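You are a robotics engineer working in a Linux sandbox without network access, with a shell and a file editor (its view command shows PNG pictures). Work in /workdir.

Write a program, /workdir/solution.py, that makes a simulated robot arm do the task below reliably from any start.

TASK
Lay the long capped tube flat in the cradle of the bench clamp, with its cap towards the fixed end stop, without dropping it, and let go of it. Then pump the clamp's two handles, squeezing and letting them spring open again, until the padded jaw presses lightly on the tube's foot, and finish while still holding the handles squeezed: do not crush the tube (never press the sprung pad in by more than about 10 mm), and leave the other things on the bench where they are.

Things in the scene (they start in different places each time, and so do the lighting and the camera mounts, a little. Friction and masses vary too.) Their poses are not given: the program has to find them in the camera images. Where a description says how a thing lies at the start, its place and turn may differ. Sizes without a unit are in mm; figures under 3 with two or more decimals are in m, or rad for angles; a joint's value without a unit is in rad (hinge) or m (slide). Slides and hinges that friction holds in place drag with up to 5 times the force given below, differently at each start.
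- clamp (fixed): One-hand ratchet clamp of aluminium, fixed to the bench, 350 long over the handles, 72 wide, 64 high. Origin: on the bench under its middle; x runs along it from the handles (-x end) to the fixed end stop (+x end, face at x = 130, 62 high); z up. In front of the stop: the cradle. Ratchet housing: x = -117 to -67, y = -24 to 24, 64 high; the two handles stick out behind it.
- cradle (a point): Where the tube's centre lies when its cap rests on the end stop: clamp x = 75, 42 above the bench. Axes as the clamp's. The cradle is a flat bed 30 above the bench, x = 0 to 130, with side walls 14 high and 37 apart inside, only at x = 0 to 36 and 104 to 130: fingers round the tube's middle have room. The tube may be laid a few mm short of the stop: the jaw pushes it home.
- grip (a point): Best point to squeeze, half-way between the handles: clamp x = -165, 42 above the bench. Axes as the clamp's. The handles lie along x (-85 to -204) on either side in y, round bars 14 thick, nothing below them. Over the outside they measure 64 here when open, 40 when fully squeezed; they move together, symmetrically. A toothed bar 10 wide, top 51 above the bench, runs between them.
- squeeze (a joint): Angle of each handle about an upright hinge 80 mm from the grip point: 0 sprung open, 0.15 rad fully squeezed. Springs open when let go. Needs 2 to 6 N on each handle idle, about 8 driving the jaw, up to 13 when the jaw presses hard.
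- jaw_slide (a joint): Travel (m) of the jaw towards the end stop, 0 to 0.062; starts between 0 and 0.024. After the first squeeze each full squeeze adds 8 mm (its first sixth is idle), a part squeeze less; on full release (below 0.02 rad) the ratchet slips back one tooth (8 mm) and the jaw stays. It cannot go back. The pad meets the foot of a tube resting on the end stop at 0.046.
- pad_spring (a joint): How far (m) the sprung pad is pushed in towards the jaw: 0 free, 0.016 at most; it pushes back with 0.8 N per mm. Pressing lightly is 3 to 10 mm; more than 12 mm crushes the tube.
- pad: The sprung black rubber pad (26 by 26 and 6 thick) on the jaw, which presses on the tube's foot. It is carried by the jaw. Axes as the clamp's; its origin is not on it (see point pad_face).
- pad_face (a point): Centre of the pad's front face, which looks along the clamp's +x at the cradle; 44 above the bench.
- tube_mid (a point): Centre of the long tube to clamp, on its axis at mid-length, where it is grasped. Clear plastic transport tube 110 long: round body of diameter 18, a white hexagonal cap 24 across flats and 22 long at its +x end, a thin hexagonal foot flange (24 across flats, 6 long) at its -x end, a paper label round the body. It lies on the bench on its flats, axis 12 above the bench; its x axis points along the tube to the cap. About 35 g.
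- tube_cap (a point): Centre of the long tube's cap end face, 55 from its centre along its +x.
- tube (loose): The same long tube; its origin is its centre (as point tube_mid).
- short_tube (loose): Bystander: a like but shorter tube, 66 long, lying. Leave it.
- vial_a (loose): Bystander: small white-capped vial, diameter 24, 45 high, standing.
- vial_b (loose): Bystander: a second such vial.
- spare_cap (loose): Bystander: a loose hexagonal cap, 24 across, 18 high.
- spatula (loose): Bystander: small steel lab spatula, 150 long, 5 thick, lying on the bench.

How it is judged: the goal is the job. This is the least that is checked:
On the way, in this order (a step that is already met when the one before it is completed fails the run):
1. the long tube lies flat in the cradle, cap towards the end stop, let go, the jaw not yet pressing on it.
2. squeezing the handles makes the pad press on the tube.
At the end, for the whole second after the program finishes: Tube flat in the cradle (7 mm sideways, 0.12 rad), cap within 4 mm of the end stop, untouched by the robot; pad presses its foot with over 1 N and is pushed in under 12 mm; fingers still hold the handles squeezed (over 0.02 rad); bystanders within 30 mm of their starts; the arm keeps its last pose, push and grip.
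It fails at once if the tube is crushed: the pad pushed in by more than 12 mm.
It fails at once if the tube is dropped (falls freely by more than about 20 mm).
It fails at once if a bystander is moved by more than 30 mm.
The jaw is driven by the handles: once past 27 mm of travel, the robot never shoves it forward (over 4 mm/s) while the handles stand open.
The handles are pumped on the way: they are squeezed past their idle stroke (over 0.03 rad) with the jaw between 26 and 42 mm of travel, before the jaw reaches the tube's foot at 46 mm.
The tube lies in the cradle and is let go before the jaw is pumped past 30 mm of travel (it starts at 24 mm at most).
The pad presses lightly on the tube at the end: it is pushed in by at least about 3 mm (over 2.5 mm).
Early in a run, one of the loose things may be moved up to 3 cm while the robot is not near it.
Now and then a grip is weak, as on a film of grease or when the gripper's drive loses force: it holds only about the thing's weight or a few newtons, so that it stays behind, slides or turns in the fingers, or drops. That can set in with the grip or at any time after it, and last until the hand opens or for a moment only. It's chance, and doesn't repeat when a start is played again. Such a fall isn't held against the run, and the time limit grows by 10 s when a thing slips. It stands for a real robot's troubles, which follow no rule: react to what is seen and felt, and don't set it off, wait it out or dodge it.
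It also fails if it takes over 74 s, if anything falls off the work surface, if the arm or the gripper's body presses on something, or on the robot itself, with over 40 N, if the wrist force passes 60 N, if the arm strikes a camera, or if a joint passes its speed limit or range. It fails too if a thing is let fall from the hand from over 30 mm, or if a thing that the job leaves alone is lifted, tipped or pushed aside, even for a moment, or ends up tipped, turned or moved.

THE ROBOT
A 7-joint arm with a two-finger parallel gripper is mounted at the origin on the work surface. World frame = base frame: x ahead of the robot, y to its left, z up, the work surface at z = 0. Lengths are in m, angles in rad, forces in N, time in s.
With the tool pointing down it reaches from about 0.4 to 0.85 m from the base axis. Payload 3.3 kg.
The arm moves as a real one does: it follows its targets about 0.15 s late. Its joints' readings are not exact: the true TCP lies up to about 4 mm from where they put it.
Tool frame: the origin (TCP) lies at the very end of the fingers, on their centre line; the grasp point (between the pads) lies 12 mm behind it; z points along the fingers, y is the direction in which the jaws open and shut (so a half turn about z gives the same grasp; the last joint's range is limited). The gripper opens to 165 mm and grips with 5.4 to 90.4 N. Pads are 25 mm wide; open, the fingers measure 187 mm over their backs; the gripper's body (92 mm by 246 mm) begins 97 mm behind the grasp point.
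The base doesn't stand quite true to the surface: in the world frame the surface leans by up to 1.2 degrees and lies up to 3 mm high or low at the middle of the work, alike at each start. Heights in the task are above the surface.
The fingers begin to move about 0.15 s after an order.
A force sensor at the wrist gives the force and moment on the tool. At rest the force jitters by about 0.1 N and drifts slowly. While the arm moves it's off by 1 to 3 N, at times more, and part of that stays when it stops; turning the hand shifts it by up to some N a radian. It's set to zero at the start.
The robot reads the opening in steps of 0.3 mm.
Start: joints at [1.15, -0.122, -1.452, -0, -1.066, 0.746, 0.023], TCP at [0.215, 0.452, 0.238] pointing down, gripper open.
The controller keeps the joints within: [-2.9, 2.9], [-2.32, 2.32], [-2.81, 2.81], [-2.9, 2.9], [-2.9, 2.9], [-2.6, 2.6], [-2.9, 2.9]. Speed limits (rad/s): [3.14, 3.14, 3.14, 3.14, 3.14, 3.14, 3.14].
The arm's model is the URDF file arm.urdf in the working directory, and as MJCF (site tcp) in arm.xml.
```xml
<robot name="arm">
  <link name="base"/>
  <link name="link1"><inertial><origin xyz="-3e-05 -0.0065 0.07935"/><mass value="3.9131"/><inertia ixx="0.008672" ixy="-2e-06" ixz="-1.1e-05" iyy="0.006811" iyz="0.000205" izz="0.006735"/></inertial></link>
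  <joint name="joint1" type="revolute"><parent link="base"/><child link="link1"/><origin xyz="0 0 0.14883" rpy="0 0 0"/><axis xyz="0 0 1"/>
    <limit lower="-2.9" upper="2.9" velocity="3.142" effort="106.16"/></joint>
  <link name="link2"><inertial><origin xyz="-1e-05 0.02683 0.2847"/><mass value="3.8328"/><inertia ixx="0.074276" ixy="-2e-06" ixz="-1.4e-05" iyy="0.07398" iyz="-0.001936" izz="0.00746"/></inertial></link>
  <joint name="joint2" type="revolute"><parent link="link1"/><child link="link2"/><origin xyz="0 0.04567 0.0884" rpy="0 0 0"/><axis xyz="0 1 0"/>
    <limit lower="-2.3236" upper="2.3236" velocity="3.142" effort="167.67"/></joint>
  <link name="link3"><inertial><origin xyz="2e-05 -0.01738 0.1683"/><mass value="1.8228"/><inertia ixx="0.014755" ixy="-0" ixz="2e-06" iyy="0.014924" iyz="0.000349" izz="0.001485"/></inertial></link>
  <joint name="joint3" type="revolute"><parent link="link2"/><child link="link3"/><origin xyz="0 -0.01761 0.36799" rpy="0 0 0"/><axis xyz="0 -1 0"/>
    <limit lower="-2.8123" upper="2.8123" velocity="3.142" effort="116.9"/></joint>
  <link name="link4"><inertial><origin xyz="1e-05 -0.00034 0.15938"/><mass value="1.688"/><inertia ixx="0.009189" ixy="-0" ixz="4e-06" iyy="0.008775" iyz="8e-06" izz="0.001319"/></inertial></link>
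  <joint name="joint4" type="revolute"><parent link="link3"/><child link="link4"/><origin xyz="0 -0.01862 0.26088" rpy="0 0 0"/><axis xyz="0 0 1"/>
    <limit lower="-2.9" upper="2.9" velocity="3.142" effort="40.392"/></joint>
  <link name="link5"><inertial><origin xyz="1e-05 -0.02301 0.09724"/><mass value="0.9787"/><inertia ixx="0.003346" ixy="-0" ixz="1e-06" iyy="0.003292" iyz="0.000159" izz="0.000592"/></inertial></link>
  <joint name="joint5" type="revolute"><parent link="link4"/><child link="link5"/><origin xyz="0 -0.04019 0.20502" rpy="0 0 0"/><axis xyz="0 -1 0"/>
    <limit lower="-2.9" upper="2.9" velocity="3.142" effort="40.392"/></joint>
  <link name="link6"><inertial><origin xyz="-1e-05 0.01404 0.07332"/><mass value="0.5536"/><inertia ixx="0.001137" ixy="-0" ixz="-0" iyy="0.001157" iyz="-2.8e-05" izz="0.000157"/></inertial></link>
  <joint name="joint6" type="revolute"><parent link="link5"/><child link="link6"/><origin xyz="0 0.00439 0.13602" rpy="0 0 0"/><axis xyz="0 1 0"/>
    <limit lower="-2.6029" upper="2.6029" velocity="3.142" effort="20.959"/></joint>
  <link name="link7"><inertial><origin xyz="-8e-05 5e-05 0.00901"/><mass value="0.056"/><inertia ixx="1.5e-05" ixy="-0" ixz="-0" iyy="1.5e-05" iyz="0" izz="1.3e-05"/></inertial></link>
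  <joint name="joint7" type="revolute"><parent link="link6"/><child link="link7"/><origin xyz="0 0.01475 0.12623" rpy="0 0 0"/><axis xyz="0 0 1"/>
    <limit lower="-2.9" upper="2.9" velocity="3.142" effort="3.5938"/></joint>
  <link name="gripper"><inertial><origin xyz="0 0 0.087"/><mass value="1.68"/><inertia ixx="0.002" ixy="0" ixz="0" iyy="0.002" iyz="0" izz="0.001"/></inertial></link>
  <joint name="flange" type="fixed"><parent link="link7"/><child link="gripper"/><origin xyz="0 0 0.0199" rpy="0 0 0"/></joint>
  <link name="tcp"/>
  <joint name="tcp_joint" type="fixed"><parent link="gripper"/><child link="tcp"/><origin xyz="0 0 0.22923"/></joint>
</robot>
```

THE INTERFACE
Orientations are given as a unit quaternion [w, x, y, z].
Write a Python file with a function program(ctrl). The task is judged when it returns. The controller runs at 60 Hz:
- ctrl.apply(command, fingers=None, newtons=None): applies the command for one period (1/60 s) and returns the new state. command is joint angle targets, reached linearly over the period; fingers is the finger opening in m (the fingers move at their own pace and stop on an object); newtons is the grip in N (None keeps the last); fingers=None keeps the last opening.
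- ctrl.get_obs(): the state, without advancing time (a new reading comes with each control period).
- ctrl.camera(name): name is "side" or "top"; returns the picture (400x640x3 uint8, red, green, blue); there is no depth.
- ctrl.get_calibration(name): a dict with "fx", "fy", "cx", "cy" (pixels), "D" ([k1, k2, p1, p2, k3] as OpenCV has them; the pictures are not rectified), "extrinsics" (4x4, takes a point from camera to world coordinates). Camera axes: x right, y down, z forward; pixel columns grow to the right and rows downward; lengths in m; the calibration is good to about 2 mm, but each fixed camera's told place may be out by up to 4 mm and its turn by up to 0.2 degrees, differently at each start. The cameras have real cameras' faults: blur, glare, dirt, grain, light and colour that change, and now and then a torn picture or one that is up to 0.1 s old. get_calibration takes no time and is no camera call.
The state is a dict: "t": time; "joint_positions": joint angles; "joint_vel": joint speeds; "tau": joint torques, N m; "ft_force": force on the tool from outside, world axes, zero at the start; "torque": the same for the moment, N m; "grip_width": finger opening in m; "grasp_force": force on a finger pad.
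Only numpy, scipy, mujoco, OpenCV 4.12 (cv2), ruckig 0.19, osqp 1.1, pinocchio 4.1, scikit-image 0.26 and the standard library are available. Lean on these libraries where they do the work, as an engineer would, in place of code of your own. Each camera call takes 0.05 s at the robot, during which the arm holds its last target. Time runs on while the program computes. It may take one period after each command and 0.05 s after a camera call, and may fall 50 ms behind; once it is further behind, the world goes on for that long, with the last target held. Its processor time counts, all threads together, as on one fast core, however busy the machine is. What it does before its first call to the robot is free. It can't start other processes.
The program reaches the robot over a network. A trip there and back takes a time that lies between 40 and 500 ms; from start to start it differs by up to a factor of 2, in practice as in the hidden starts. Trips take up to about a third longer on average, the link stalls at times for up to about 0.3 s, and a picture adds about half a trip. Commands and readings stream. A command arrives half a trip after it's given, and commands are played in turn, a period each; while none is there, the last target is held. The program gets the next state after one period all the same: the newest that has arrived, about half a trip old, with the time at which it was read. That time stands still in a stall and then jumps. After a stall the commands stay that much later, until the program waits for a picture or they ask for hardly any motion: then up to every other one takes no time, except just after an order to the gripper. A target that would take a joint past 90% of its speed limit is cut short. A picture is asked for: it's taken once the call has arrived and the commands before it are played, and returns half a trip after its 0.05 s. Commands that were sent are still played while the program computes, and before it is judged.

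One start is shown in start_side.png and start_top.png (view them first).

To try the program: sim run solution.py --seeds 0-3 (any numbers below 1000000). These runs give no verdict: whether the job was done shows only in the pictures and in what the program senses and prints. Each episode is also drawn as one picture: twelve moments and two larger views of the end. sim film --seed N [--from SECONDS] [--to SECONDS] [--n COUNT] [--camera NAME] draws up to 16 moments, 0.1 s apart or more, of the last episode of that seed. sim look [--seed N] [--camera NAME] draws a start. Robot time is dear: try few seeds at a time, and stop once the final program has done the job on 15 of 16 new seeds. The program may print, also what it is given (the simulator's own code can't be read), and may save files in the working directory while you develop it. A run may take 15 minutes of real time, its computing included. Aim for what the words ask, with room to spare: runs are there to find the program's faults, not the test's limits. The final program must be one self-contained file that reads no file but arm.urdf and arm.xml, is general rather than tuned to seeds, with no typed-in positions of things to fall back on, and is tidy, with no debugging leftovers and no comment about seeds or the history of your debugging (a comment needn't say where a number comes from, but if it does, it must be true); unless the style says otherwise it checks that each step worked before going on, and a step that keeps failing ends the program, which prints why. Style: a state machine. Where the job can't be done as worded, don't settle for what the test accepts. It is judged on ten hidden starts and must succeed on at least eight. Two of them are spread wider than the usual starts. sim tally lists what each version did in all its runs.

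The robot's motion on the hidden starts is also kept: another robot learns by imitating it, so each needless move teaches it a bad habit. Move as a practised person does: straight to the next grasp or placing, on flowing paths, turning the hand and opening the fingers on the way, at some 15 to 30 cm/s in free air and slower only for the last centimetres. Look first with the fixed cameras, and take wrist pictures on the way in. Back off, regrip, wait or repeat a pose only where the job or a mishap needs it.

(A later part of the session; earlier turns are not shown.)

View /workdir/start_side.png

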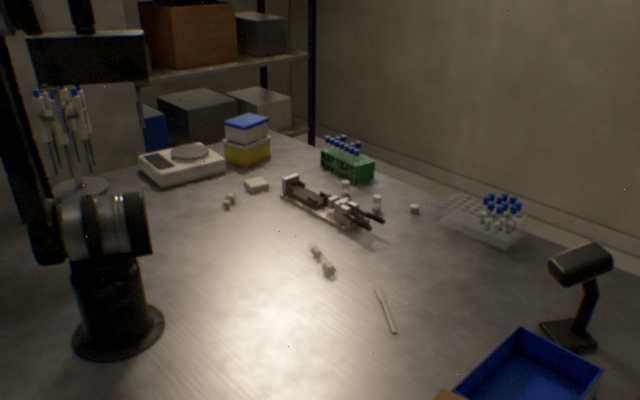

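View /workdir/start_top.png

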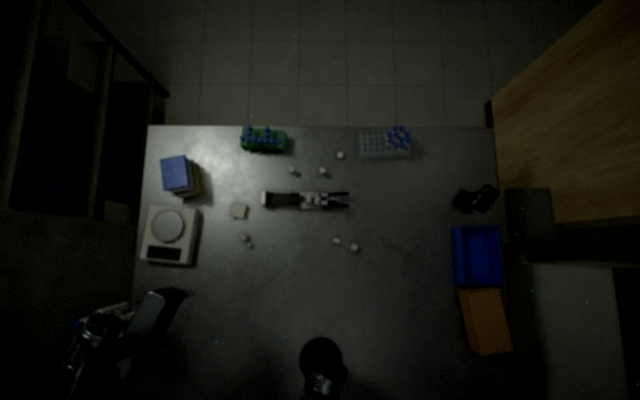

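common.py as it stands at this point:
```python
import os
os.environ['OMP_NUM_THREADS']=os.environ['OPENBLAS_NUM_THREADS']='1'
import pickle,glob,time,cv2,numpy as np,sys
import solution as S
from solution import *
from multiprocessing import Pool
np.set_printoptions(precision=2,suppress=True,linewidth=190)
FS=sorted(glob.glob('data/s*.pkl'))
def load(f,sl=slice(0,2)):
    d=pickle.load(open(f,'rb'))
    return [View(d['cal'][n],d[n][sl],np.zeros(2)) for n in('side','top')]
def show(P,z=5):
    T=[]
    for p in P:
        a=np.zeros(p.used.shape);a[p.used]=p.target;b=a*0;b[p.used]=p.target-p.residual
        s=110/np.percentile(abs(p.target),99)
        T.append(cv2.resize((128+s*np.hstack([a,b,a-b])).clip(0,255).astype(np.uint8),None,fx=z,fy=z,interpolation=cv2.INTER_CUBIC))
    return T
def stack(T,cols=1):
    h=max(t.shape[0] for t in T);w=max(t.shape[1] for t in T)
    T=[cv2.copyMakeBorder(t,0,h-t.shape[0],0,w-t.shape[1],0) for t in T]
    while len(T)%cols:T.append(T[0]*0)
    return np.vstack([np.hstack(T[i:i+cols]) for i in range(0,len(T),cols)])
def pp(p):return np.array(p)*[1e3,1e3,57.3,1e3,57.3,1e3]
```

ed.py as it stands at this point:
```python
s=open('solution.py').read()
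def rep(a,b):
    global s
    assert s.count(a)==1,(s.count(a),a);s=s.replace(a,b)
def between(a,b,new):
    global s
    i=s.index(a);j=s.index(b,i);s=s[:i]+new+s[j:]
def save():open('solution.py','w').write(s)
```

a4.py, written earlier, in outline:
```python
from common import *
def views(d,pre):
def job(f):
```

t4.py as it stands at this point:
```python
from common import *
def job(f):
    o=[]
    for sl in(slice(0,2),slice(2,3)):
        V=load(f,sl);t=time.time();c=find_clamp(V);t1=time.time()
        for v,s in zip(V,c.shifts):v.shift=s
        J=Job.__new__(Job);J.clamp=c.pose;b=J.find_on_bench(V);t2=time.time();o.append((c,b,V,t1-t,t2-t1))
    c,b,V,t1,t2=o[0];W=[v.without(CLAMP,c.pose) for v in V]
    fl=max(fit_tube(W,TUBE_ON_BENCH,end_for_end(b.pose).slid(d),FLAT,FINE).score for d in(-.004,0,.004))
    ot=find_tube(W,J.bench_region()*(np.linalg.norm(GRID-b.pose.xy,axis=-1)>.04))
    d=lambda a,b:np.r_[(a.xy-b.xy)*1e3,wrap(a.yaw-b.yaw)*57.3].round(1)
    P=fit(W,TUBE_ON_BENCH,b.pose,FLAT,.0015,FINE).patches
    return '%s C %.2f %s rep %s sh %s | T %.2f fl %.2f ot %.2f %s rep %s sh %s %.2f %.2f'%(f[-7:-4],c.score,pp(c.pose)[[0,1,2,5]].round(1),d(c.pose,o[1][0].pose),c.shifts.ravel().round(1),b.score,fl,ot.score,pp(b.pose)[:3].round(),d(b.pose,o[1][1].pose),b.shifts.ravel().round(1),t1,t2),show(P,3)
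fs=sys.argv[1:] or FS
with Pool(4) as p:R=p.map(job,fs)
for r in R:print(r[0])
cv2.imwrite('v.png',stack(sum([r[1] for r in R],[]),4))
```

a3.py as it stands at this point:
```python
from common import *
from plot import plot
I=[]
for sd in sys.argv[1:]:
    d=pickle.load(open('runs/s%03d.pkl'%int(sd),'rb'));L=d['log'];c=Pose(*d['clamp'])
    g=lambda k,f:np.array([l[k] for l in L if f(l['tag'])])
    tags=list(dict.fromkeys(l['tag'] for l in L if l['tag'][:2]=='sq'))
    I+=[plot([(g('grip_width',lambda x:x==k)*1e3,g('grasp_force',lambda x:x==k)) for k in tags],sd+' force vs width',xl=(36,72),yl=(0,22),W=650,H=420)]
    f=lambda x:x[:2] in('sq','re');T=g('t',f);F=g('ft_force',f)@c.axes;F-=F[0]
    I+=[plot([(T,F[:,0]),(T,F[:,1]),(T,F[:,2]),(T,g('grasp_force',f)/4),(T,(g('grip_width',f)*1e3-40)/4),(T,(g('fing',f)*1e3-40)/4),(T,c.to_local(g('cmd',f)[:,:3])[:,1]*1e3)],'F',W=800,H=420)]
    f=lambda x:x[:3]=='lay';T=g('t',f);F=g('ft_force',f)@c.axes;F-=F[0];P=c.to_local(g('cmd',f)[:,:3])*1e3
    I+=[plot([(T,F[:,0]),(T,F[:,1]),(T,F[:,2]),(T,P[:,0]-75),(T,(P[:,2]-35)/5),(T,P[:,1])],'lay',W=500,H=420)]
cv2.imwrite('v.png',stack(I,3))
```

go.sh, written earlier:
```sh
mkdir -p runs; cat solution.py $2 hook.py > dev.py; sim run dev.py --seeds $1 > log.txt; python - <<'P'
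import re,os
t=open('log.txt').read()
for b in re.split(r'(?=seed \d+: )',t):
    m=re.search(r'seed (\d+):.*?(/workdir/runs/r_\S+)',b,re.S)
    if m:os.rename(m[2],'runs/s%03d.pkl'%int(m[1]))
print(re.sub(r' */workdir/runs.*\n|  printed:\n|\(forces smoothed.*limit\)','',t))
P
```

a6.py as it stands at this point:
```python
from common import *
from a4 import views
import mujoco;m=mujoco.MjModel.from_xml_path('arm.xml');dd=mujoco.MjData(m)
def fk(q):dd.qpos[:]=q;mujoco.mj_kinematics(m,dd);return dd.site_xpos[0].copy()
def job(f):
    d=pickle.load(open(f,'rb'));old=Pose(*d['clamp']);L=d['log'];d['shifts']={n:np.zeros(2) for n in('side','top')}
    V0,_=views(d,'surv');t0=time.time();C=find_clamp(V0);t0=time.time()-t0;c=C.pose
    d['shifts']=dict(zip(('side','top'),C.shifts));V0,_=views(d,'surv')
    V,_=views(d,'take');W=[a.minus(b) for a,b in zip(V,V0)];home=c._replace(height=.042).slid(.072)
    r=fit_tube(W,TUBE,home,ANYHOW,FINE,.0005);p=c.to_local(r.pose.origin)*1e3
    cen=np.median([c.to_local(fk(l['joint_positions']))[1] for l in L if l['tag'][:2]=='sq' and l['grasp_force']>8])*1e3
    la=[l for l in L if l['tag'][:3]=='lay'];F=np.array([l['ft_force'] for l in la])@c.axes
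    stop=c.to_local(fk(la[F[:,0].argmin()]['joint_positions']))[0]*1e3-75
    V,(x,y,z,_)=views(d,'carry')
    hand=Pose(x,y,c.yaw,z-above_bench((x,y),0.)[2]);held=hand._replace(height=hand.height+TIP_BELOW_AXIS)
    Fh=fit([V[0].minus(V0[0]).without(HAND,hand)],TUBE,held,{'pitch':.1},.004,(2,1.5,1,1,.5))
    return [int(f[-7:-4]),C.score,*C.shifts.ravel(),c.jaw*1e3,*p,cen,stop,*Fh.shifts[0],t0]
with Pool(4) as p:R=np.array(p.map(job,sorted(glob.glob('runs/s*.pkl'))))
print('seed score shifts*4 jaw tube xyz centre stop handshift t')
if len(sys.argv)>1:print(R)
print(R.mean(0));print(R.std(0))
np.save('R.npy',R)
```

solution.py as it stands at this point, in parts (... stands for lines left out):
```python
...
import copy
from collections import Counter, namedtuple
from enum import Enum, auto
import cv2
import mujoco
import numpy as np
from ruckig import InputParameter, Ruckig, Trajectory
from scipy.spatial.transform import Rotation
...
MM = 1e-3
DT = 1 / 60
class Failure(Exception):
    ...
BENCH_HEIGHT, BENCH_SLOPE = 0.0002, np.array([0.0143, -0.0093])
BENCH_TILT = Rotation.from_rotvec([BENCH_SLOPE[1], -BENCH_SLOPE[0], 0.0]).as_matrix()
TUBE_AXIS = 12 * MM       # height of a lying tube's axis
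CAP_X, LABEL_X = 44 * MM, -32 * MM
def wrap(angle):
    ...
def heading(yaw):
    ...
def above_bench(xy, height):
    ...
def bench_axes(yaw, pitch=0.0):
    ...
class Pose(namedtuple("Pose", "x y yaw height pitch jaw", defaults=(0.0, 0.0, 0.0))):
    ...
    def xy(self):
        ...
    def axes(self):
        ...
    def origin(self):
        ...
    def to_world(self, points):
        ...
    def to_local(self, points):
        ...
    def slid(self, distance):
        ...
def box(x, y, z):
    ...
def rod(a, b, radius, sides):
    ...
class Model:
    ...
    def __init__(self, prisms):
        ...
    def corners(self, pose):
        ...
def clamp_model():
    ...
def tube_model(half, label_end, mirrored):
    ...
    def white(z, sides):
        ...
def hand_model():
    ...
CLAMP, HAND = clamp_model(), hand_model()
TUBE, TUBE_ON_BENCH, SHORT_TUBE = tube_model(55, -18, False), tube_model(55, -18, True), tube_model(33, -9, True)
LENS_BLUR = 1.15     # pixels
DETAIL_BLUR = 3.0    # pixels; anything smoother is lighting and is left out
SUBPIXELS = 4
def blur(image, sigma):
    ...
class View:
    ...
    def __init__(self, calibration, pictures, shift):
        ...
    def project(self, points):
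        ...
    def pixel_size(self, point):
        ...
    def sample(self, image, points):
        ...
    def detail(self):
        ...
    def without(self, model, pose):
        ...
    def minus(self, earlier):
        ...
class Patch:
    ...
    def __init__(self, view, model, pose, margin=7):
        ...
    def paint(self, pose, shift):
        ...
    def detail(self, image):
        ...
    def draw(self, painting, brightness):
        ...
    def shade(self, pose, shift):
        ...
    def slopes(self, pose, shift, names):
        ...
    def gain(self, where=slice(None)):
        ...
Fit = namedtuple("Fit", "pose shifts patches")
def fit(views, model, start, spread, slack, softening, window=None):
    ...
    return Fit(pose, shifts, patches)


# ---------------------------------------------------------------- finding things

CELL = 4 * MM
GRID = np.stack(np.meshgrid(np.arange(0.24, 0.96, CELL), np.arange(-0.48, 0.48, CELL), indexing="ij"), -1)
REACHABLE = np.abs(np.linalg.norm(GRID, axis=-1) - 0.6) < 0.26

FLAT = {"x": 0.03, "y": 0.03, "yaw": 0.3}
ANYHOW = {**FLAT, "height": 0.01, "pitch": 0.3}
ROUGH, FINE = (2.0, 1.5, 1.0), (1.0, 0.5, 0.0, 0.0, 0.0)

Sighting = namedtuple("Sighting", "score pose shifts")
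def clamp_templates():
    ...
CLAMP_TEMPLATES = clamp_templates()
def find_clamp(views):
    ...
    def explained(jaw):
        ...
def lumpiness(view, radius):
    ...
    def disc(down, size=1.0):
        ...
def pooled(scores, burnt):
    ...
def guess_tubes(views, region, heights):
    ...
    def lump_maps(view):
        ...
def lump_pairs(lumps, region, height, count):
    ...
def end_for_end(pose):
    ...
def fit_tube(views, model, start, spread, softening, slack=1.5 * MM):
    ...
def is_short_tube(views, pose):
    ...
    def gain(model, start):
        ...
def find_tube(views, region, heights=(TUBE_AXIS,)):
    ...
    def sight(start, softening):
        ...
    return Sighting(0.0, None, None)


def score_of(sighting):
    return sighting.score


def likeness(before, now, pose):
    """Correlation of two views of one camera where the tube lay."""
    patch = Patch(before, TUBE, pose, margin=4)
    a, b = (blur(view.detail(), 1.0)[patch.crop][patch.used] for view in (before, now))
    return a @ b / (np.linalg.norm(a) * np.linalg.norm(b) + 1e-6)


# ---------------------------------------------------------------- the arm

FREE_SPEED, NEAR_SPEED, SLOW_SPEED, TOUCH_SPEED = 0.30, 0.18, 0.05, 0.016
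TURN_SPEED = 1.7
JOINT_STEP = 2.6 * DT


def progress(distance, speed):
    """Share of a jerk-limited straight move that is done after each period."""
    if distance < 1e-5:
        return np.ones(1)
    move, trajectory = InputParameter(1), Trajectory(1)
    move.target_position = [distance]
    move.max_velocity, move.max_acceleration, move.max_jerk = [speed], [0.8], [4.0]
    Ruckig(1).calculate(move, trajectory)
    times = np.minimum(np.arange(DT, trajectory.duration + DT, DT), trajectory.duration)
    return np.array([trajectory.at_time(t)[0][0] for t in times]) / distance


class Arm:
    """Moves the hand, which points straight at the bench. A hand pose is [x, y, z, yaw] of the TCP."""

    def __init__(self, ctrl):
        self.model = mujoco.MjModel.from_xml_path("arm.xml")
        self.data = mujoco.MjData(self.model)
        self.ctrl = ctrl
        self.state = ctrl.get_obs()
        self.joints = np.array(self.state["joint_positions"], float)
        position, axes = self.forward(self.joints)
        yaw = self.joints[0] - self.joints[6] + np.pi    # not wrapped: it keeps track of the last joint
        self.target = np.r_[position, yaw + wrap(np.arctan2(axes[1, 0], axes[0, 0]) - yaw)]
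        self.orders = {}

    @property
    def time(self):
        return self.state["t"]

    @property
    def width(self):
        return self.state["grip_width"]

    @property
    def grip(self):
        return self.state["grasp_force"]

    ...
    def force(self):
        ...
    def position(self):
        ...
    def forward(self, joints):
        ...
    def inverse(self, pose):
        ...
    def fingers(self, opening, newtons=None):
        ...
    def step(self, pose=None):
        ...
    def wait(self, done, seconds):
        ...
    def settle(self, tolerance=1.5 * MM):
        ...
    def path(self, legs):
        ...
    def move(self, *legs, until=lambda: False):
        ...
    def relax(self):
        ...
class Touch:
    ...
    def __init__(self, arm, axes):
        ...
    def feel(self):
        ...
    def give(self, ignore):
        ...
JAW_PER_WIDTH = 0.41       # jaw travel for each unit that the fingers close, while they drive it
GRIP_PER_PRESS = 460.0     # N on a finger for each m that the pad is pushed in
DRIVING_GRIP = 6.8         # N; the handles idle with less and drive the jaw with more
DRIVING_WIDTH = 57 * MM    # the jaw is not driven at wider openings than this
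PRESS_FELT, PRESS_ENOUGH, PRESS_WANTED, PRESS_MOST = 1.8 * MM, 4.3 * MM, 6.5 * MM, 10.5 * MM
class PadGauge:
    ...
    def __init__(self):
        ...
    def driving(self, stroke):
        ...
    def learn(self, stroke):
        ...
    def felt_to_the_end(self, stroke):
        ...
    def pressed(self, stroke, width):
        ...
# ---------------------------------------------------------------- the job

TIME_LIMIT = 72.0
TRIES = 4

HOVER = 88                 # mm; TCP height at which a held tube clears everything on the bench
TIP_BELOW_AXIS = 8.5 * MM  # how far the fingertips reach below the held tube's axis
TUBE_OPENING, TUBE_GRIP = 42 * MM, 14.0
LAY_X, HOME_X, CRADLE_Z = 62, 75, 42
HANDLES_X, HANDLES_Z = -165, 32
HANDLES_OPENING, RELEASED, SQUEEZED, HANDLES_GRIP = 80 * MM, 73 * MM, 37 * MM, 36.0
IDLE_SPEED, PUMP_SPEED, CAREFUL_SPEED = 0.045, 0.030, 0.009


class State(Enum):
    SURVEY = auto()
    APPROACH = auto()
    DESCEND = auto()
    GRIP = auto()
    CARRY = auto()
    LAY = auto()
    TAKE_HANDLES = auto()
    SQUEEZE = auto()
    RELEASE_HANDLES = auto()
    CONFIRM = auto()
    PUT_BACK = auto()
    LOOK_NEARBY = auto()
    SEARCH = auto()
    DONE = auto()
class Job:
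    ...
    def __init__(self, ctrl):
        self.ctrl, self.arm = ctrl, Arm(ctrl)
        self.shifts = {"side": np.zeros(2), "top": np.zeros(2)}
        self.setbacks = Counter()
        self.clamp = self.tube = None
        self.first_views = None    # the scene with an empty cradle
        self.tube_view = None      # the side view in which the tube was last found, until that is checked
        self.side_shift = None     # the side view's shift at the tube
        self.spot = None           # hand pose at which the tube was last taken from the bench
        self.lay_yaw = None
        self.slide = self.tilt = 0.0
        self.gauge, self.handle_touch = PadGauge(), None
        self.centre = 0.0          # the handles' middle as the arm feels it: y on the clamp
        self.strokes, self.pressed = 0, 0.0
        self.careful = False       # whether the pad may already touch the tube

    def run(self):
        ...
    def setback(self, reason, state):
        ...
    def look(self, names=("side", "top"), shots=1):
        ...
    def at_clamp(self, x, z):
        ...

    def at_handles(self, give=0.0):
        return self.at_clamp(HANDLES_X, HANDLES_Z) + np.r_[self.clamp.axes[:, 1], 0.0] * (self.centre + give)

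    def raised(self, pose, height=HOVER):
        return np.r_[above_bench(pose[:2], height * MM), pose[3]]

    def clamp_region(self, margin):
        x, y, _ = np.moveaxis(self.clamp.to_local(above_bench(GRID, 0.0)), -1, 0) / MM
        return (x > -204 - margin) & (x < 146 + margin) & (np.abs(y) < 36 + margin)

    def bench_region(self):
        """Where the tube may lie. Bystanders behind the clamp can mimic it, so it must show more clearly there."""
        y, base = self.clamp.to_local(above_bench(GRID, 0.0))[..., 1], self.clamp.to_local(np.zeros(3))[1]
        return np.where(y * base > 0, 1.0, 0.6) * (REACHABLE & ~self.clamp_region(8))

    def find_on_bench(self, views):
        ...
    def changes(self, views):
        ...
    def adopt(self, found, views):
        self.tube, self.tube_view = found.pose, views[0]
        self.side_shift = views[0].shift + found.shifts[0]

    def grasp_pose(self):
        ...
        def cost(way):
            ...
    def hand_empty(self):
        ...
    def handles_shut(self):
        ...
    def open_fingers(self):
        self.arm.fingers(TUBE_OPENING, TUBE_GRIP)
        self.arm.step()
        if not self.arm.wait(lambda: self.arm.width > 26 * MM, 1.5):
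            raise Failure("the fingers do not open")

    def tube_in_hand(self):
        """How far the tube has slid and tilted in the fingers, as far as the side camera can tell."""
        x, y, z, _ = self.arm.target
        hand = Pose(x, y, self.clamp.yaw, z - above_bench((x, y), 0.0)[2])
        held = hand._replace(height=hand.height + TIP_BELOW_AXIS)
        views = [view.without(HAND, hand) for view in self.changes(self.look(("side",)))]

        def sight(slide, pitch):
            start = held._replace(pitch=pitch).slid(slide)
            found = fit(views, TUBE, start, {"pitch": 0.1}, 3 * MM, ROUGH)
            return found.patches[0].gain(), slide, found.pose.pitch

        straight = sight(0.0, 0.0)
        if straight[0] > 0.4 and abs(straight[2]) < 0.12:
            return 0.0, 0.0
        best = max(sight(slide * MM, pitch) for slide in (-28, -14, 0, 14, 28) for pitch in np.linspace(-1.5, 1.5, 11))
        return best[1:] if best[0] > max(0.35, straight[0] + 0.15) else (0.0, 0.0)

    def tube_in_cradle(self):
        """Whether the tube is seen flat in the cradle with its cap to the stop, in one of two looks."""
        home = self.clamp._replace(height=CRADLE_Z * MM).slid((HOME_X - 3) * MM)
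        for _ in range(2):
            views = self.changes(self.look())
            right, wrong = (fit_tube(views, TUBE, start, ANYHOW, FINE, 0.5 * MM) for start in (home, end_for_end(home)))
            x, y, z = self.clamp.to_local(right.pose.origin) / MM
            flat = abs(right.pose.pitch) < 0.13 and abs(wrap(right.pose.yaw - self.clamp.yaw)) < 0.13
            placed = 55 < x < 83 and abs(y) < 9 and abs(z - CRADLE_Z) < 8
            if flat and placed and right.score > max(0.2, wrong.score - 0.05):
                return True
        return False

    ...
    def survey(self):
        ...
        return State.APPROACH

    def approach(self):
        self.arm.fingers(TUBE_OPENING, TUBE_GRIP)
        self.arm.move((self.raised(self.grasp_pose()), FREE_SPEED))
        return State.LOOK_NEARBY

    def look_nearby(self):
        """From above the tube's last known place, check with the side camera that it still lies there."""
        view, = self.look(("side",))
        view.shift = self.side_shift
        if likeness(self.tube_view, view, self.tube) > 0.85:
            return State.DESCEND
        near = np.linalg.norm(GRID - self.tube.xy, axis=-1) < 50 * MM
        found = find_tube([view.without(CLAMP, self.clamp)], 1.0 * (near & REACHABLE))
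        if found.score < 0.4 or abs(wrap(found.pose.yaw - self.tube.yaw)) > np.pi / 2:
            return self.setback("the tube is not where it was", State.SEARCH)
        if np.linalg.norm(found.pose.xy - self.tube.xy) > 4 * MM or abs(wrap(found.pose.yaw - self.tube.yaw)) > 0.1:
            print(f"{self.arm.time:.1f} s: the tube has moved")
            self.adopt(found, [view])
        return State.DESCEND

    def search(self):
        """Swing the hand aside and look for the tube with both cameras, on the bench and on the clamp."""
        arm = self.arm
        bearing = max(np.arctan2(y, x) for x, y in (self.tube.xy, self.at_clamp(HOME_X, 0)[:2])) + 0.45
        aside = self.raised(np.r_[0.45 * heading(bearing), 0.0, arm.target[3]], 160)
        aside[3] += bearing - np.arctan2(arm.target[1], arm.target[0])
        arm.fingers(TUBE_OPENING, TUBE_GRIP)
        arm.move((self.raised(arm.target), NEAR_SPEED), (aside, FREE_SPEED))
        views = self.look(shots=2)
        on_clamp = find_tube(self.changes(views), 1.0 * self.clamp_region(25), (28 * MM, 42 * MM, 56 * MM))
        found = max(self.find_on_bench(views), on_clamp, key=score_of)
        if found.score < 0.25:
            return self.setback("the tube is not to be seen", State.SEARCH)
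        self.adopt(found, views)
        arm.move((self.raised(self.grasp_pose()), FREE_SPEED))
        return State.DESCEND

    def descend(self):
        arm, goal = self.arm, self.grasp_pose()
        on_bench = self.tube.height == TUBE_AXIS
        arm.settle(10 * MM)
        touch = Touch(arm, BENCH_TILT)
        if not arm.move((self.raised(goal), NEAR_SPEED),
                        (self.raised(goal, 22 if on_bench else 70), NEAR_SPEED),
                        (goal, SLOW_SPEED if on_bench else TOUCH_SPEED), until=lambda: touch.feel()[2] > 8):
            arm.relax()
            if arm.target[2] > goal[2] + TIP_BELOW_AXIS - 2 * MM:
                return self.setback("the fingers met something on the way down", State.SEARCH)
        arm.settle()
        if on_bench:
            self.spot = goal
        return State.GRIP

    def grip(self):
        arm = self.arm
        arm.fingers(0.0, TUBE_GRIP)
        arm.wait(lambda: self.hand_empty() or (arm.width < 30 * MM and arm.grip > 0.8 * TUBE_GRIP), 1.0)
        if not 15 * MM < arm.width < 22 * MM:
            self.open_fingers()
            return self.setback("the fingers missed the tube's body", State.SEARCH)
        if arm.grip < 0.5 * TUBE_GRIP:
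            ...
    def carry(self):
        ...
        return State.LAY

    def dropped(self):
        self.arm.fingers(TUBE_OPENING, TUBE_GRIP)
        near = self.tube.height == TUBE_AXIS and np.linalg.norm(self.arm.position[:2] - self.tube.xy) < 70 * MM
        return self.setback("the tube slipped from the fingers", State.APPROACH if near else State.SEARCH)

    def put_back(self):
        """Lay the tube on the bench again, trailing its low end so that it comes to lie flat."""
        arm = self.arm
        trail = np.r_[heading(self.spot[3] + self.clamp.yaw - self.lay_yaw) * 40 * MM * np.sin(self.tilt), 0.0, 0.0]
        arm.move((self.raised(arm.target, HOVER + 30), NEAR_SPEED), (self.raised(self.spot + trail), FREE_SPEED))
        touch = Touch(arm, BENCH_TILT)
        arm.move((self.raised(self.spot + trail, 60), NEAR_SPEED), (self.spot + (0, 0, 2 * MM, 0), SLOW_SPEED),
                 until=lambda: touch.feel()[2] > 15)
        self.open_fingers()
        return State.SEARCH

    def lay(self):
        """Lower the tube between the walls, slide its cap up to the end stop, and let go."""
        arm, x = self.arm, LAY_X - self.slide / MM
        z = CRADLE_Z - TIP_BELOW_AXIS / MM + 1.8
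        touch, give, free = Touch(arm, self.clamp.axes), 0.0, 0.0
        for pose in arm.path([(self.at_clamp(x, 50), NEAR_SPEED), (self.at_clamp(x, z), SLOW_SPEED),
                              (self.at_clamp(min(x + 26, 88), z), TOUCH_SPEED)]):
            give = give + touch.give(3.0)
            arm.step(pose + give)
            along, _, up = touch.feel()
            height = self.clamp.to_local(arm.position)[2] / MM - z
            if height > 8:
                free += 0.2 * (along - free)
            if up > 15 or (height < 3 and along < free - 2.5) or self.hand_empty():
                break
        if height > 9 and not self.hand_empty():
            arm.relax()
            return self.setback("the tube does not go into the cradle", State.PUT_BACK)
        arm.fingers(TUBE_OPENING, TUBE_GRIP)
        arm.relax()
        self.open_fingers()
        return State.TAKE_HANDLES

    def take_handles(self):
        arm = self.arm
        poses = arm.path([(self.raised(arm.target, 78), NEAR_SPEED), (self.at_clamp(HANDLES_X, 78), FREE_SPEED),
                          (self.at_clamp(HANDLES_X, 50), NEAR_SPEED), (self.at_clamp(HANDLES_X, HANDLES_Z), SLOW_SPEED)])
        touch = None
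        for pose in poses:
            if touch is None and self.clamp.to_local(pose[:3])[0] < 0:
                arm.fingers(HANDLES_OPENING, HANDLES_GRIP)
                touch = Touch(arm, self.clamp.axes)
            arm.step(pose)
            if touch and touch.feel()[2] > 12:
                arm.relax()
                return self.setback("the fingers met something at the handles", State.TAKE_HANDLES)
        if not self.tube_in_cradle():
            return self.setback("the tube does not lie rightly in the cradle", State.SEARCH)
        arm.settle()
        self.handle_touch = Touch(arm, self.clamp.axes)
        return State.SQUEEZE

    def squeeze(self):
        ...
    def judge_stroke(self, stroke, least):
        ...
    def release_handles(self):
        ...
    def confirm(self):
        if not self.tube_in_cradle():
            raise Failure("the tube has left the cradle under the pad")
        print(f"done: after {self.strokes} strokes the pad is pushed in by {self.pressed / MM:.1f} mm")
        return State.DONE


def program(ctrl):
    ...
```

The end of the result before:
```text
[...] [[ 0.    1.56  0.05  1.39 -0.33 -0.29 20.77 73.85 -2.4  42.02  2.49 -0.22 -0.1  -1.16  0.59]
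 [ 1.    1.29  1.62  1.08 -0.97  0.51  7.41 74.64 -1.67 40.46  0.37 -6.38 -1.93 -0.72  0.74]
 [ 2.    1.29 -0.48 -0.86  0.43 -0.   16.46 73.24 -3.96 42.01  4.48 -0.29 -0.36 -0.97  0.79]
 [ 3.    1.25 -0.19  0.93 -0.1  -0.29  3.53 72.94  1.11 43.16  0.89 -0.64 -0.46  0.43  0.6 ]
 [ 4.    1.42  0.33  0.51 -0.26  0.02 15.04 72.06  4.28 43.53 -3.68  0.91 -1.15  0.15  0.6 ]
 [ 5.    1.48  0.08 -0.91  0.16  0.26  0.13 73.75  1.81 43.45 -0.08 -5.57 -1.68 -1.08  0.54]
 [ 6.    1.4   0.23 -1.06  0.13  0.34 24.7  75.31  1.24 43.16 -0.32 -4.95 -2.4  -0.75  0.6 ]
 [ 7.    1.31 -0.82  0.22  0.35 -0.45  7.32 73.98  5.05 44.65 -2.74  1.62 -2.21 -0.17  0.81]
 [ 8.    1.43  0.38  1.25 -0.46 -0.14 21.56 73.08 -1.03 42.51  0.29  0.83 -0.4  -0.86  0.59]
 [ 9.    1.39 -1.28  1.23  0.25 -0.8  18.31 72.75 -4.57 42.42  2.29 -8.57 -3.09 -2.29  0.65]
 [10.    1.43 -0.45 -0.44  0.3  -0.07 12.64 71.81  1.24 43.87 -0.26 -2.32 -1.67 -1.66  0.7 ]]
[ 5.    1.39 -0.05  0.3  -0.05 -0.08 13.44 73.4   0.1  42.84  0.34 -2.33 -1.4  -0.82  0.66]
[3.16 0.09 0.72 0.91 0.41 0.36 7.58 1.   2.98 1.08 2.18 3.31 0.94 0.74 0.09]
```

```bash
cd /workdir; cat > t8.py <<'E'
from common import *
def prep(f):
    V=load(f,slice(0,3));c=find_clamp(V)
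    for v,s in zip(V,c.shifts):v.shift=s
    J=Job.__new__(Job);J.clamp=c.pose;W=[v.without(CLAMP,c.pose) for v in V]
    return W,J.find_on_bench(V).pose
with Pool(4) as p:D=p.map(prep,FS)
def mk(l0,l1,lr,c0,cr):
    w=lambda z,n:(rod((l0,0,z),(l1,0,z),lr,n),rod((c0,0,z),(55,0,z),cr,6))
    a,b=w(0,10)
    return Model([(rod((-55,0,0),(-49,0,0),13.9,6),'foot',1,None),(rod((l1,0,0),(c0,0,0),9,6),'body',1,None),(a,'label',2,'white'),(b,'cap',2,'white')]+[(i,'mirror',0,None) for i in w(-24,6)])
def ev(g):
    M=mk(*g);R=[fit(W,M,t,FLAT,.0015,FINE,(TUBE_ON_BENCH,t)) for W,t in D]
    return '%s %.3f %.3f dx %.1f sh %s'%(g,*np.mean([[p.gain() for p in r.patches] for r in R],0),np.mean([t.to_local(r.pose.origin)[0]*1e3 for r,(W,t) in zip(R,D)]),np.mean([r.shifts.ravel() for r in R],0))
ps=[(a,b,9.6,33,13.9) for a in(-48,-46.5,-45,-43.5) for b in(-21,-19.5,-18,-16.5)]+[(-45,-19,r,33,c) for r in(8.5,9,9.6) for c in(13,13.9)]
with Pool(4) as p:print('\n'.join(p.map(ev,ps)))
E
python t8.py
```

```text
(-48, -21, 9.6, 33, 13.9) 0.775 0.719 dx 0.7 sh [-0.14  0.01  0.06 -0.07]
(-48, -19.5, 9.6, 33, 13.9) 0.782 0.732 dx 0.3 sh [-0.14 -0.01  0.06 -0.07]
(-48, -18, 9.6, 33, 13.9) 0.781 0.740 dx 0.1 sh [-0.15 -0.03  0.07 -0.07]
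(-48, -16.5, 9.6, 33, 13.9) 0.771 0.735 dx -0.1 sh [-0.14 -0.04  0.07 -0.06]
(-46.5, -21, 9.6, 33, 13.9) 0.789 0.741 dx 0.5 sh [-0.15 -0.    0.06 -0.07]
(-46.5, -19.5, 9.6, 33, 13.9) 0.797 0.760 dx 0.2 sh [-0.15 -0.02  0.07 -0.07]
(-46.5, -18, 9.6, 33, 13.9) 0.797 0.764 dx -0.1 sh [-0.15 -0.03  0.07 -0.07]
(-46.5, -16.5, 9.6, 33, 13.9) 0.787 0.761 dx -0.3 sh [-0.15 -0.05  0.07 -0.07]
(-45, -21, 9.6, 33, 13.9) 0.798 0.761 dx 0.3 sh [-0.15  0.    0.06 -0.07]
(-45, -19.5, 9.6, 33, 13.9) 0.809 0.774 dx 0.1 sh [-0.15 -0.02  0.07 -0.07]
(-45, -18, 9.6, 33, 13.9) 0.808 0.786 dx -0.2 sh [-0.15 -0.03  0.07 -0.07]
(-45, -16.5, 9.6, 33, 13.9) 0.798 0.784 dx -0.5 sh [-0.16 -0.05  0.08 -0.07]
(-43.5, -21, 9.6, 33, 13.9) 0.802 0.763 dx 0.2 sh [-0.17  0.01  0.07 -0.08]
(-43.5, -19.5, 9.6, 33, 13.9) 0.811 0.785 dx -0.0 sh [-0.16 -0.02  0.07 -0.07]
(-43.5, -18, 9.6, 33, 13.9) 0.810 0.793 dx -0.4 sh [-0.15 -0.05  0.07 -0.07]
(-43.5, -16.5, 9.6, 33, 13.9) 0.800 0.791 dx -0.7 sh [-0.15 -0.07  0.07 -0.06]
(-45, -19, 8.5, 33, 13) 0.843 0.762 dx 0.2 sh [-0.14 -0.17  0.1  -0.04]
(-45, -19, 8.5, 33, 13.9) 0.814 0.763 dx 0.1 sh [-0.16 -0.09  0.08 -0.06]
(-45, -19, 9, 33, 13) 0.837 0.767 dx 0.1 sh [-0.14 -0.15  0.09 -0.04]
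(-45, -19, 9, 33, 13.9) 0.816 0.771 dx 0.0 sh [-0.15 -0.06  0.08 -0.06]
(-45, -19, 9.6, 33, 13) 0.817 0.774 dx 0.1 sh [-0.14 -0.11  0.08 -0.04]
(-45, -19, 9.6, 33, 13.9) 0.809 0.780 dx -0.0 sh [-0.15 -0.02  0.07 -0.07]
```

```bash
cd /workdir; python - <<'E'
from ed import *
between("def likeness","# ---------------------------------------------------------------- the arm",'''def track(before, now, pose):
    """The tube's pose after it may have been slid on the bench, by matching its earlier picture; or None."""
    patch, reach = Patch(before, TUBE, pose, margin=4), 18
    earlier, later = (blur(view.detail(), 0.8) for view in (before, now))
    later = np.pad(later, reach)[tuple(slice(s.start, s.stop + 2 * reach) for s in patch.crop)]
    match = cv2.matchTemplate(later, earlier[patch.crop], cv2.TM_CCORR_NORMED, mask=patch.used.astype(np.float32))
    match = cv2.resize(np.nan_to_num(match, posinf=0, neginf=0), None, fx=5, fy=5, interpolation=cv2.INTER_CUBIC)
    _, likeness, _, peak = cv2.minMaxLoc(match)
    if likeness < 0.85:
        return None
    slopes = (now.project(above_bench(pose.xy + MM * np.eye(2), pose.height)) - now.project(pose.origin)).T / MM
    x, y = pose.xy + np.linalg.solve(slopes, (np.array(peak) + 0.5) / 5 - 0.5 - reach)
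    return pose._replace(x=x, y=y)


''')
between("    def look_nearby","    def search",'''    def look_nearby(self):
        """From above the tube's last known place, check with the side camera where it lies now."""
        view = self.look(("side",))[0].without(CLAMP, self.clamp)
        view.shift = self.tube_view.shift
        pose = track(self.tube_view, view, self.tube)
        if pose is None:
            found = find_tube([view], 1.0 * (np.linalg.norm(GRID - self.tube.xy, axis=-1) < 50 * MM))
            if found.score < 0.45 or abs(wrap(found.pose.yaw - self.tube.yaw)) > np.pi / 2:
                return self.setback("the tube is not where it was", State.SEARCH)
            pose = found.pose
        if np.linalg.norm(pose.xy - self.tube.xy) > 3 * MM:
            print(f"{self.arm.time:.1f} s: the tube has moved")
        self.tube, self.tube_view = pose, view
        return State.DESCEND

''')
rep('''        self.tube, self.tube_view = found.pose, views[0]
        self.side_shift = views[0].shift + found.shifts[0]
''','''        self.tube, self.tube_view = found.pose, views[0].without(CLAMP, self.clamp)
        self.tube_view.shift = views[0].shift + found.shifts[0]
''')
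rep('''last found, until that is checked
        self.side_shift = None     # the side view's shift at the tube
''','last found\n')
rep('''        arm.fingers(TUBE_OPENING, TUBE_GRIP)
        arm.move((self.raised(arm.target), NEAR_SPEED), (aside''','''        arm.move((self.raised(arm.target), NEAR_SPEED), (aside''')
rep('''        arm.move((self.raised(self.grasp_pose()), FREE_SPEED))
        return State.DESCEND''','''        arm.fingers(TUBE_OPENING, TUBE_GRIP)
        arm.move((self.raised(self.grasp_pose()), FREE_SPEED))
        return State.DESCEND''')
between("    def descend","    def grip(self):\n        arm = self.arm\n        arm.fingers(0.0",'''    def descend(self):
        """Bring the open fingers down round the tube's middle; slowly, if they may meet the clamp."""
        arm, goal = self.arm, self.grasp_pose()
        fingertips = self.tube.to_world(np.array([[0, 26, 0], [0, -26, 0]]) * MM)
        clear = not self.near_clamp(fingertips, 14).any()
        arm.settle(10 * MM)
        touch = Touch(arm, BENCH_TILT)
        legs = [(self.raised(goal, 22), NEAR_SPEED), (goal, SLOW_SPEED)] if clear else [(goal, 1.5 * TOUCH_SPEED)]
        if not arm.move((self.raised(goal), NEAR_SPEED), *legs, until=lambda: touch.feel()[2] > 8):
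            arm.relax()
            if arm.target[2] > goal[2] + TIP_BELOW_AXIS - MM:
                return self.setback("the fingers met something on the way down", State.SEARCH)
        arm.settle()
        if self.spot is None:
            self.spot, self.spot_heading = goal, heading(self.tube.yaw)
        return State.GRIP

''')
rep("        self.spot = None           # hand pose at which the tube was last taken from the bench\n        self.lay_yaw = None\n        self.slide = self.tilt = 0.0\n",
"""        self.spot = None           # the tube's pose when it was first taken: a free place on the bench
        self.lay_yaw = None        # the hand's yaw at the clamp
        self.slide = self.tilt = 0.0    # of the tube in the fingers
""")
rep("self.spot, self.spot_heading = goal, heading(self.tube.yaw)","self.spot = self.tube")
between("    def clamp_region","    def bench_region",'''    def near_clamp(self, points, margin):
        x, y, _ = np.moveaxis(self.clamp.to_local(points), -1, 0) / MM
        return (x > -204 - margin) & (x < 146 + margin) & (np.abs(y) < 36 + margin)

''')
rep("~self.clamp_region(8)","~self.near_clamp(GRID_POINTS, 8)")
rep("self.clamp.to_local(above_bench(GRID, 0.0))[..., 1]","self.clamp.to_local(GRID_POINTS)[..., 1]")
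rep("1.0 * self.clamp_region(25), (28 * MM, 42 * MM, 56 * MM))","1.0 * self.near_clamp(GRID_POINTS, 25), HEIGHTS_ON_CLAMP)")
rep("REACHABLE = ","GRID_POINTS = above_bench(GRID, 0.0)\nHEIGHTS_ON_CLAMP = (26 * MM, 42 * MM, 56 * MM, 72 * MM)\nREACHABLE = ")
between("    def put_back","    def lay(self)",'''    def put_back(self):
        """Lay the tube on the bench again, trailing its low end so that it comes to lie flat."""
        arm = self.arm
        bearing = np.arctan2(self.spot.y, self.spot.x)
        yaw = bearing + np.pi + wrap(self.lay_yaw + self.spot.yaw - self.clamp.yaw - bearing - np.pi)
        down = np.r_[above_bench(self.spot.xy, TUBE_AXIS - TIP_BELOW_AXIS + 2 * MM), yaw]
        start = down + np.r_[heading(self.spot.yaw) * 40 * MM * np.sin(self.tilt), 0.0, 0.0]
        high = HOVER + 35 * abs(np.sin(self.tilt))
        arm.move((self.raised(arm.target, high), NEAR_SPEED), (self.raised(start, high), FREE_SPEED))
        touch = Touch(arm, BENCH_TILT)
        arm.move((self.raised(start, 60), NEAR_SPEED), (down, SLOW_SPEED), until=lambda: touch.feel()[2] > 15)
        arm.settle()
        self.open_fingers()
        self.tube = self.spot
        return State.SEARCH

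''')
between("        def sight(slide, pitch)","    def tube_in_cradle",'''        def sight(slide, pitch):
            found = fit(views, TUBE, held._replace(pitch=pitch).slid(slide), {"pitch": 0.1}, 3 * MM, ROUGH)
            along = (views[0].project(found.pose.slid(MM).origin) - views[0].project(found.pose.origin)) / MM
            further = found.shifts[0] @ along / (along @ along)    # about half of this is the camera's error
            return found.patches[0].gain(), slide + further / 2, found.pose.pitch

        best = sight(0.0, 0.0)
        if best[0] < 0.4 or abs(best[2]) > 0.12:
            other = max(sight(slide * MM, pitch) for slide in range(-28, 29, 14) for pitch in np.linspace(-1.5, 1.5, 11))
            if other[0] > best[0] + 0.2:
                best = other
        return best[1:] if best[0] > 0.35 else (0.0, 0.0)

''')
rep("LAY_X, HOME_X, CRADLE_Z = 62,","LAY_X, HOME_X, CRADLE_Z = 63,")
rep("TUBE_OPENING, TUBE_GRIP = 42 * MM","TUBE_OPENING, TUBE_GRIP = 40 * MM")
rep("abs(z - CRADLE_Z) < 8","abs(z - CRADLE_Z) < 9")
rep("wrong.score - 0.05","wrong.score - 0.1")
rep('''        if not self.tube_in_cradle():
            raise Failure("the tube has left the cradle under the pad")
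''','''        """Check that the tube has stayed down under the pad and that the handles are still held."""
        if not self.tube_in_cradle():
            raise Failure("the tube is not to be seen flat in the cradle under the pad")
        self.arm.step()
        if self.arm.width > DRIVING_WIDTH + 2 * MM:
            self.careful = True
            return self.setback("the handles slipped open", State.RELEASE_HANDLES)
''')
save()
E
python - <<'E'
from common import *
from a4 import views
for f in sorted(glob.glob('runs/s*.pkl')):
    d=pickle.load(open(f,'rb'));c=Pose(*d['clamp']);V0,_=views(d,'surv');V,_=views(d,'look_nearby3')
    J=Job.__new__(Job);J.clamp=c;t=J.find_on_bench(V0).pose
    p=track(V0[0].without(CLAMP,c),V[0].without(CLAMP,c),t)
    print(f,p and (pp(p)-pp(t))[:2].round(1),(pp(Pose(*d['tube']))-pp(t))[:3].round(1))
E
python t4.py | cut -c1-4,85- | sed 's/sh.*//' | paste - -
```

```bash
cd /workdir; bash go.sh 4,7,8,11,13,22 | grep -v drawn;  python a4.py 4 7 8 11 13 22 2>&1 | tail; python a3.py 4 7 11 13
```

```text
runs/s000.pkl [-1.2 -0.5] [-0.  0. -0.]
runs/s001.pkl [-1.4  0. ] [0. 0. 0.]
runs/s002.pkl [14.3 10.1] [15.3 10.6  0.1]
runs/s003.pkl [21.  -8.5] [20.4 -8.8 -0.1]
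runs/s004.pkl [-0.1  1.4] [0. 0. 0.]
runs/s005.pkl [-0.3 -1.1] [0. 0. 0.]
runs/s006.pkl [1.1 0.4] [0. 0. 0.]
runs/s007.pkl [0.6 0.5] [0. 0. 0.]
runs/s008.pkl [15.1  3.5] [15.4  3.3 -0. ]
runs/s009.pkl [18.2  8. ] [18.4  8.1 -0.5]
runs/s010.pkl [-0.4  0.4] [0. 0. 0.]
s00 0.93 fl 0.71 ot 0.22 [553. 159.  52.] rep [ 0.2  0.1 -0. ] 	s01  T 0.77 fl 0.52 ot 0.47 [522. 120.   8.] rep [ 0.1  0.1 -0. ] 
s02  T 0.66 fl 0.46 ot 0.42 [475.  65.  59.] rep [0.  0.  0.1] 	s03 0.81 fl 0.73 ot 0.23 [493. -38. 221.] rep [-0.1  0.2 -0. ] 
s04  T 0.92 fl 0.65 ot 0.31 [500.  17.  97.] rep [ 0.  -0.1 -0. ] 	s05 0.83 fl 0.51 ot 0.21 [425.  90. 326.] rep [ 0.1 -0.   0.1] 
s06  T 0.51 fl 0.47 ot 0.15 [538.  33.  33.] rep [-6.5 -4.6  0.3] 	s07 0.72 fl 0.54 ot 0.29 [ 506. -160.  122.] rep [-0.2  0.   0. ] 
s08 0.83 fl 0.46 ot 0.22 [492. 108. 264.] rep [-0.  -0.1 -0. ] 	s09 0.61 fl 0.25 ot 0.32 [487. 170. 264.] rep [ 0.  -0.3 -0. ] 
s10 1] | T 0.76 fl 0.41 ot 0.32 [464. 153. 191.] rep [ 0.1 -0.   0.1] 	s11  T 0.74 fl 0.34 ot 0.24 [ 423. -155.  351.] rep [0.9 0.6 0. ] 
s12  T 0.85 fl 0.56 ot 0.36 [530. 130. 164.] rep [ 0.1  0.  -0. ] 	s13  T 0.45 fl 0.33 ot 0.34 [495.  45. 207.] rep [0.2 0.1 0.2] 
s14  T 0.93 fl 0.56 ot 0.36 [517. 127.  11.] rep [-0.1  0.   0. ] 	s15  T 0.75 fl 0.42 ot 0.23 [540. 144. 224.] rep [-0.  -0.1 -0.1] 
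s16 3] | T 1.06 fl 0.65 ot 0.27 [518. 213. 103.] rep [ 0.2  0.1 -0. ] 	s17  T 0.78 fl 0.51 ot 0.33 [471.  33. 336.] rep [-0.  -0.  -0.1] 
s18 0.74 fl 0.52 ot 0.27 [494. 115. 350.] rep [-24.2   2.7  -1.8] 	s19 0.97 fl 0.67 ot 0.25 [534. 176.  56.] rep [ 0. -0. -0.] 
s20 0.85 fl 0.52 ot 0.27 [ 437. -109.  211.] rep [ 0.1  0.3 -0. ] 	s21 0.72 fl 0.44 ot 0.31 [489. -36. 309.] rep [ 0.1  0.1 -0. ] 
s22  T 0.43 fl 0.31 ot 0.19 [469. 138. 245.] rep [ 0.2 -0.  -0.3] 	s23  T 0.72 fl 0.45 ot 0.20 [449.  35.  97.] rep [-0.1 -0.1 -0.1]
```

```text
seed 4: stopped at 13.05 s: the program stopped with an error, or used up its computing time (13.05 s, 1.26 s of it while the program computed)
  peaks : {'wrist_N': 6.79, 'joint_speed': 0.32}
    Traceback (most recent call last):
      File "/workdir/dev.py", line 1127, in program
        try:J.run()
            ~~~~~^^
      File "/workdir/dev.py", line 768, in run
        state = getattr(self, state.name.lower())()
      File "/workdir/dev.py", line 1119, in w
        seq.append('%s@%.1f'%(n[:6],J.arm.time));P.tag='%s%d'%(n,len(seq));r=f()
                                                                             ~^^
      File "/workdir/dev.py", line 1026, in take_handles
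        if not self.tube_in_cradle():
               ~~~~~~~~~~~~~~~~~~~^^
      File "/workdir/dev.py", line 1125, in w
        r=f();seq.append('[%s]'%(np.round(r,3) if r is not None else r));return r
                                 ~~~~~~~~^^^^^
    numpy._core._exceptions._UFuncOutputCastingError: Cannot cast ufunc 'multiply' output from dtype('float64') to dtype('bool') with casting rule 'same_kind'
    survey@0.0 approa@0.0 look_n@4.3 descen@4.3 grip@6.0 carry@6.3 [[0.    0.001]] lay@8.1 take_h@10.4
seed 7: stopped at 14.21 s: the program stopped with an error, or used up its computing time (14.21 s, 1.5 s of it while the program computed)
  peaks : {'wrist_N': 9.13, 'joint_speed': 0.38}
    Traceback (most recent call last):
      File "/workdir/dev.py", line 1127, in program
        try:J.run()
            ~~~~~^^
      File "/workdir/dev.py", line 768, in run
        state = getattr(self, state.name.lower())()
      File "/workdir/dev.py", line 1119, in w
        seq.append('%s@%.1f'%(n[:6],J.arm.time));P.tag='%s%d'%(n,len(seq));r=f()
                                                                             ~^^
      File "/workdir/dev.py", line 1026, in take_handles
        if not self.tube_in_cradle():
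               ~~~~~~~~~~~~~~~~~~~^^
      File "/workdir/dev.py", line 1125, in w
        r=f();seq.append('[%s]'%(np.round(r,3) if r is not None else r));return r
                                 ~~~~~~~~^^^^^
    numpy._core._exceptions._UFuncOutputCastingError: Cannot cast ufunc 'multiply' output from dtype('float64') to dtype('bool') with casting rule 'same_kind'
    survey@0.0 approa@0.0 look_n@4.6 descen@4.6 grip@6.0 carry@6.3 [[0. 0.]] lay@9.2 take_h@11.4
seed 8: stopped at 14.05 s: the program stopped with an error, or used up its computing time (14.05 s, 1.22 s of it while the program computed)
  peaks : {'wrist_N': 8.55, 'joint_speed': 0.53}
    Traceback (most recent call last):
      File "/workdir/dev.py", line 1127, in program
        try:J.run()
            ~~~~~^^
      File "/workdir/dev.py", line 768, in run
        state = getattr(self, state.name.lower())()
      File "/workdir/dev.py", line 1119, in w
        seq.append('%s@%.1f'%(n[:6],J.arm.time));P.tag='%s%d'%(n,len(seq));r=f()
                                                                             ~^^
      File "/workdir/dev.py", line 1026, in take_handles
        if not self.tube_in_cradle():
               ~~~~~~~~~~~~~~~~~~~^^
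      File "/workdir/dev.py", line 1125, in w
        r=f();seq.append('[%s]'%(np.round(r,3) if r is not None else r));return r
                                 ~~~~~~~~^^^^^
    numpy._core._exceptions._UFuncOutputCastingError: Cannot cast ufunc 'multiply' output from dtype('float64') to dtype('bool') with casting rule 'same_kind'
    3.9 s: the tube has moved
    survey@0.0 approa@0.0 look_n@3.9 descen@3.9 grip@5.7 carry@6.0 [[0.001 0.017]] lay@9.0 take_h@11.3
seed 11: stopped at 14.31 s: the program stopped with an error, or used up its computing time (14.31 s, 0.99 s of it while the program computed)
  peaks : {'wrist_N': 7.72, 'joint_speed': 0.43}
    Traceback (most recent call last):
      File "/workdir/dev.py", line 1127, in program
        try:J.run()
            ~~~~~^^
      File "/workdir/dev.py", line 768, in run
        state = getattr(self, state.name.lower())()
      File "/workdir/dev.py", line 1119, in w
        seq.append('%s@%.1f'%(n[:6],J.arm.time));P.tag='%s%d'%(n,len(seq));r=f()
                                                                             ~^^
      File "/workdir/dev.py", line 1026, in take_handles
        if not self.tube_in_cradle():
               ~~~~~~~~~~~~~~~~~~~^^
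      File "/workdir/dev.py", line 1125, in w
        r=f();seq.append('[%s]'%(np.round(r,3) if r is not None else r));return r
                                 ~~~~~~~~^^^^^
    numpy._core._exceptions._UFuncOutputCastingError: Cannot cast ufunc 'multiply' output from dtype('float64') to dtype('bool') with casting rule 'same_kind'
    survey@0.0 approa@0.0 look_n@4.4 descen@4.4 grip@6.1 carry@6.5 [[ 0.002 -0.008]] lay@8.8 take_h@11.6
seed 13: stopped at 18.40 s: the program stopped with an error, or used up its computing time (18.4 s, 2.53 s of it while the program computed)
  peaks : {'wrist_N': 13.01, 'joint_speed': 0.54}
    Traceback (most recent call last):
      File "/workdir/dev.py", line 1127, in program
        try:J.run()
            ~~~~~^^
      File "/workdir/dev.py", line 768, in run
        state = getattr(self, state.name.lower())()
      File "/workdir/dev.py", line 1119, in w
        seq.append('%s@%.1f'%(n[:6],J.arm.time));P.tag='%s%d'%(n,len(seq));r=f()
                                                                             ~^^
      File "/workdir/dev.py", line 1026, in take_handles
        if not self.tube_in_cradle():
               ~~~~~~~~~~~~~~~~~~~^^
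      File "/workdir/dev.py", line 1125, in w
        r=f();seq.append('[%s]'%(np.round(r,3) if r is not None else r));return r
                                 ~~~~~~~~^^^^^
    numpy._core._exceptions._UFuncOutputCastingError: Cannot cast ufunc 'multiply' output from dtype('float64') to dtype('bool') with casting rule 'same_kind'
    4.0 s: the tube is not where it was
    survey@0.0 approa@0.0 look_n@4.0 search@4.0 descen@8.9 grip@10.1 carry@10.5 [[0.004 0.063]] lay@13.1 take_h@15.5
seed 22: stopped at 13.07 s: the program stopped with an error, or used up its computing time (13.07 s, 0.65 s of it while the program computed)
  peaks : {'wrist_N': 8.31, 'joint_speed': 0.53}
    Traceback (most recent call last):
      File "/workdir/dev.py", line 1127, in program
        try:J.run()
            ~~~~~^^
      File "/workdir/dev.py", line 768, in run
        state = getattr(self, state.name.lower())()
      File "/workdir/dev.py", line 1119, in w
        seq.append('%s@%.1f'%(n[:6],J.arm.time));P.tag='%s%d'%(n,len(seq));r=f()
                                                                             ~^^
      File "/workdir/dev.py", line 1026, in take_handles
        if not self.tube_in_cradle():
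               ~~~~~~~~~~~~~~~~~~~^^
      File "/workdir/dev.py", line 1125, in w
        r=f();seq.append('[%s]'%(np.round(r,3) if r is not None else r));return r
                                 ~~~~~~~~^^^^^
    numpy._core._exceptions._UFuncOutputCastingError: Cannot cast ufunc 'multiply' output from dtype('float64') to dtype('bool') with casting rule 'same_kind'
    survey@0.0 approa@0.0 look_n@3.2 descen@3.2 grip@4.6 carry@5.0 [[ 0.    -0.041]] lay@8.1 take_h@10.5
6 run

Traceback (most recent call last):
  File "/workdir/a4.py", line 34, in <module>
    with Pool(4) as p:print('\n'.join(p.map(job,['runs/s%03d.pkl'%int(a) for a in sys.argv[1:]])))
                                      ~~~~~^^^^^^^^^^^^^^^^^^^^^^^^^^^^^^^^^^^^^^^^^^^^^^^^^^^^^
NameError: name 'likeness' is not defined
Traceback (most recent call last):
  File "/workdir/a3.py", line 8, in <module>
    I+=[plot([(g('grip_width',lambda x:x==k)*1e3,g('grasp_force',lambda x:x==k)) for k in tags],sd+' force vs width',xl=(36,72),yl=(0,22),W=650,H=420)]
        ~~~~^^^^^^^^^^^^^^^^^^^^^^^^^^^^^^^^^^^^^^^^^^^^^^^^^^^^^^^^^^^^^^^^^^^^^^^^^^^^^^^^^^^^^^^^^^^^^^^^^^^^^^^^^^^^^^^^^^^^^^^^^^^^^^^^^^^^^^^^^^
  File "/workdir/plot.py", line 5, in plot
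    X=np.concatenate([c[0] for c in curves]);Y=np.concatenate([c[1] for c in curves])
ValueError: need at least one array to concatenate
```

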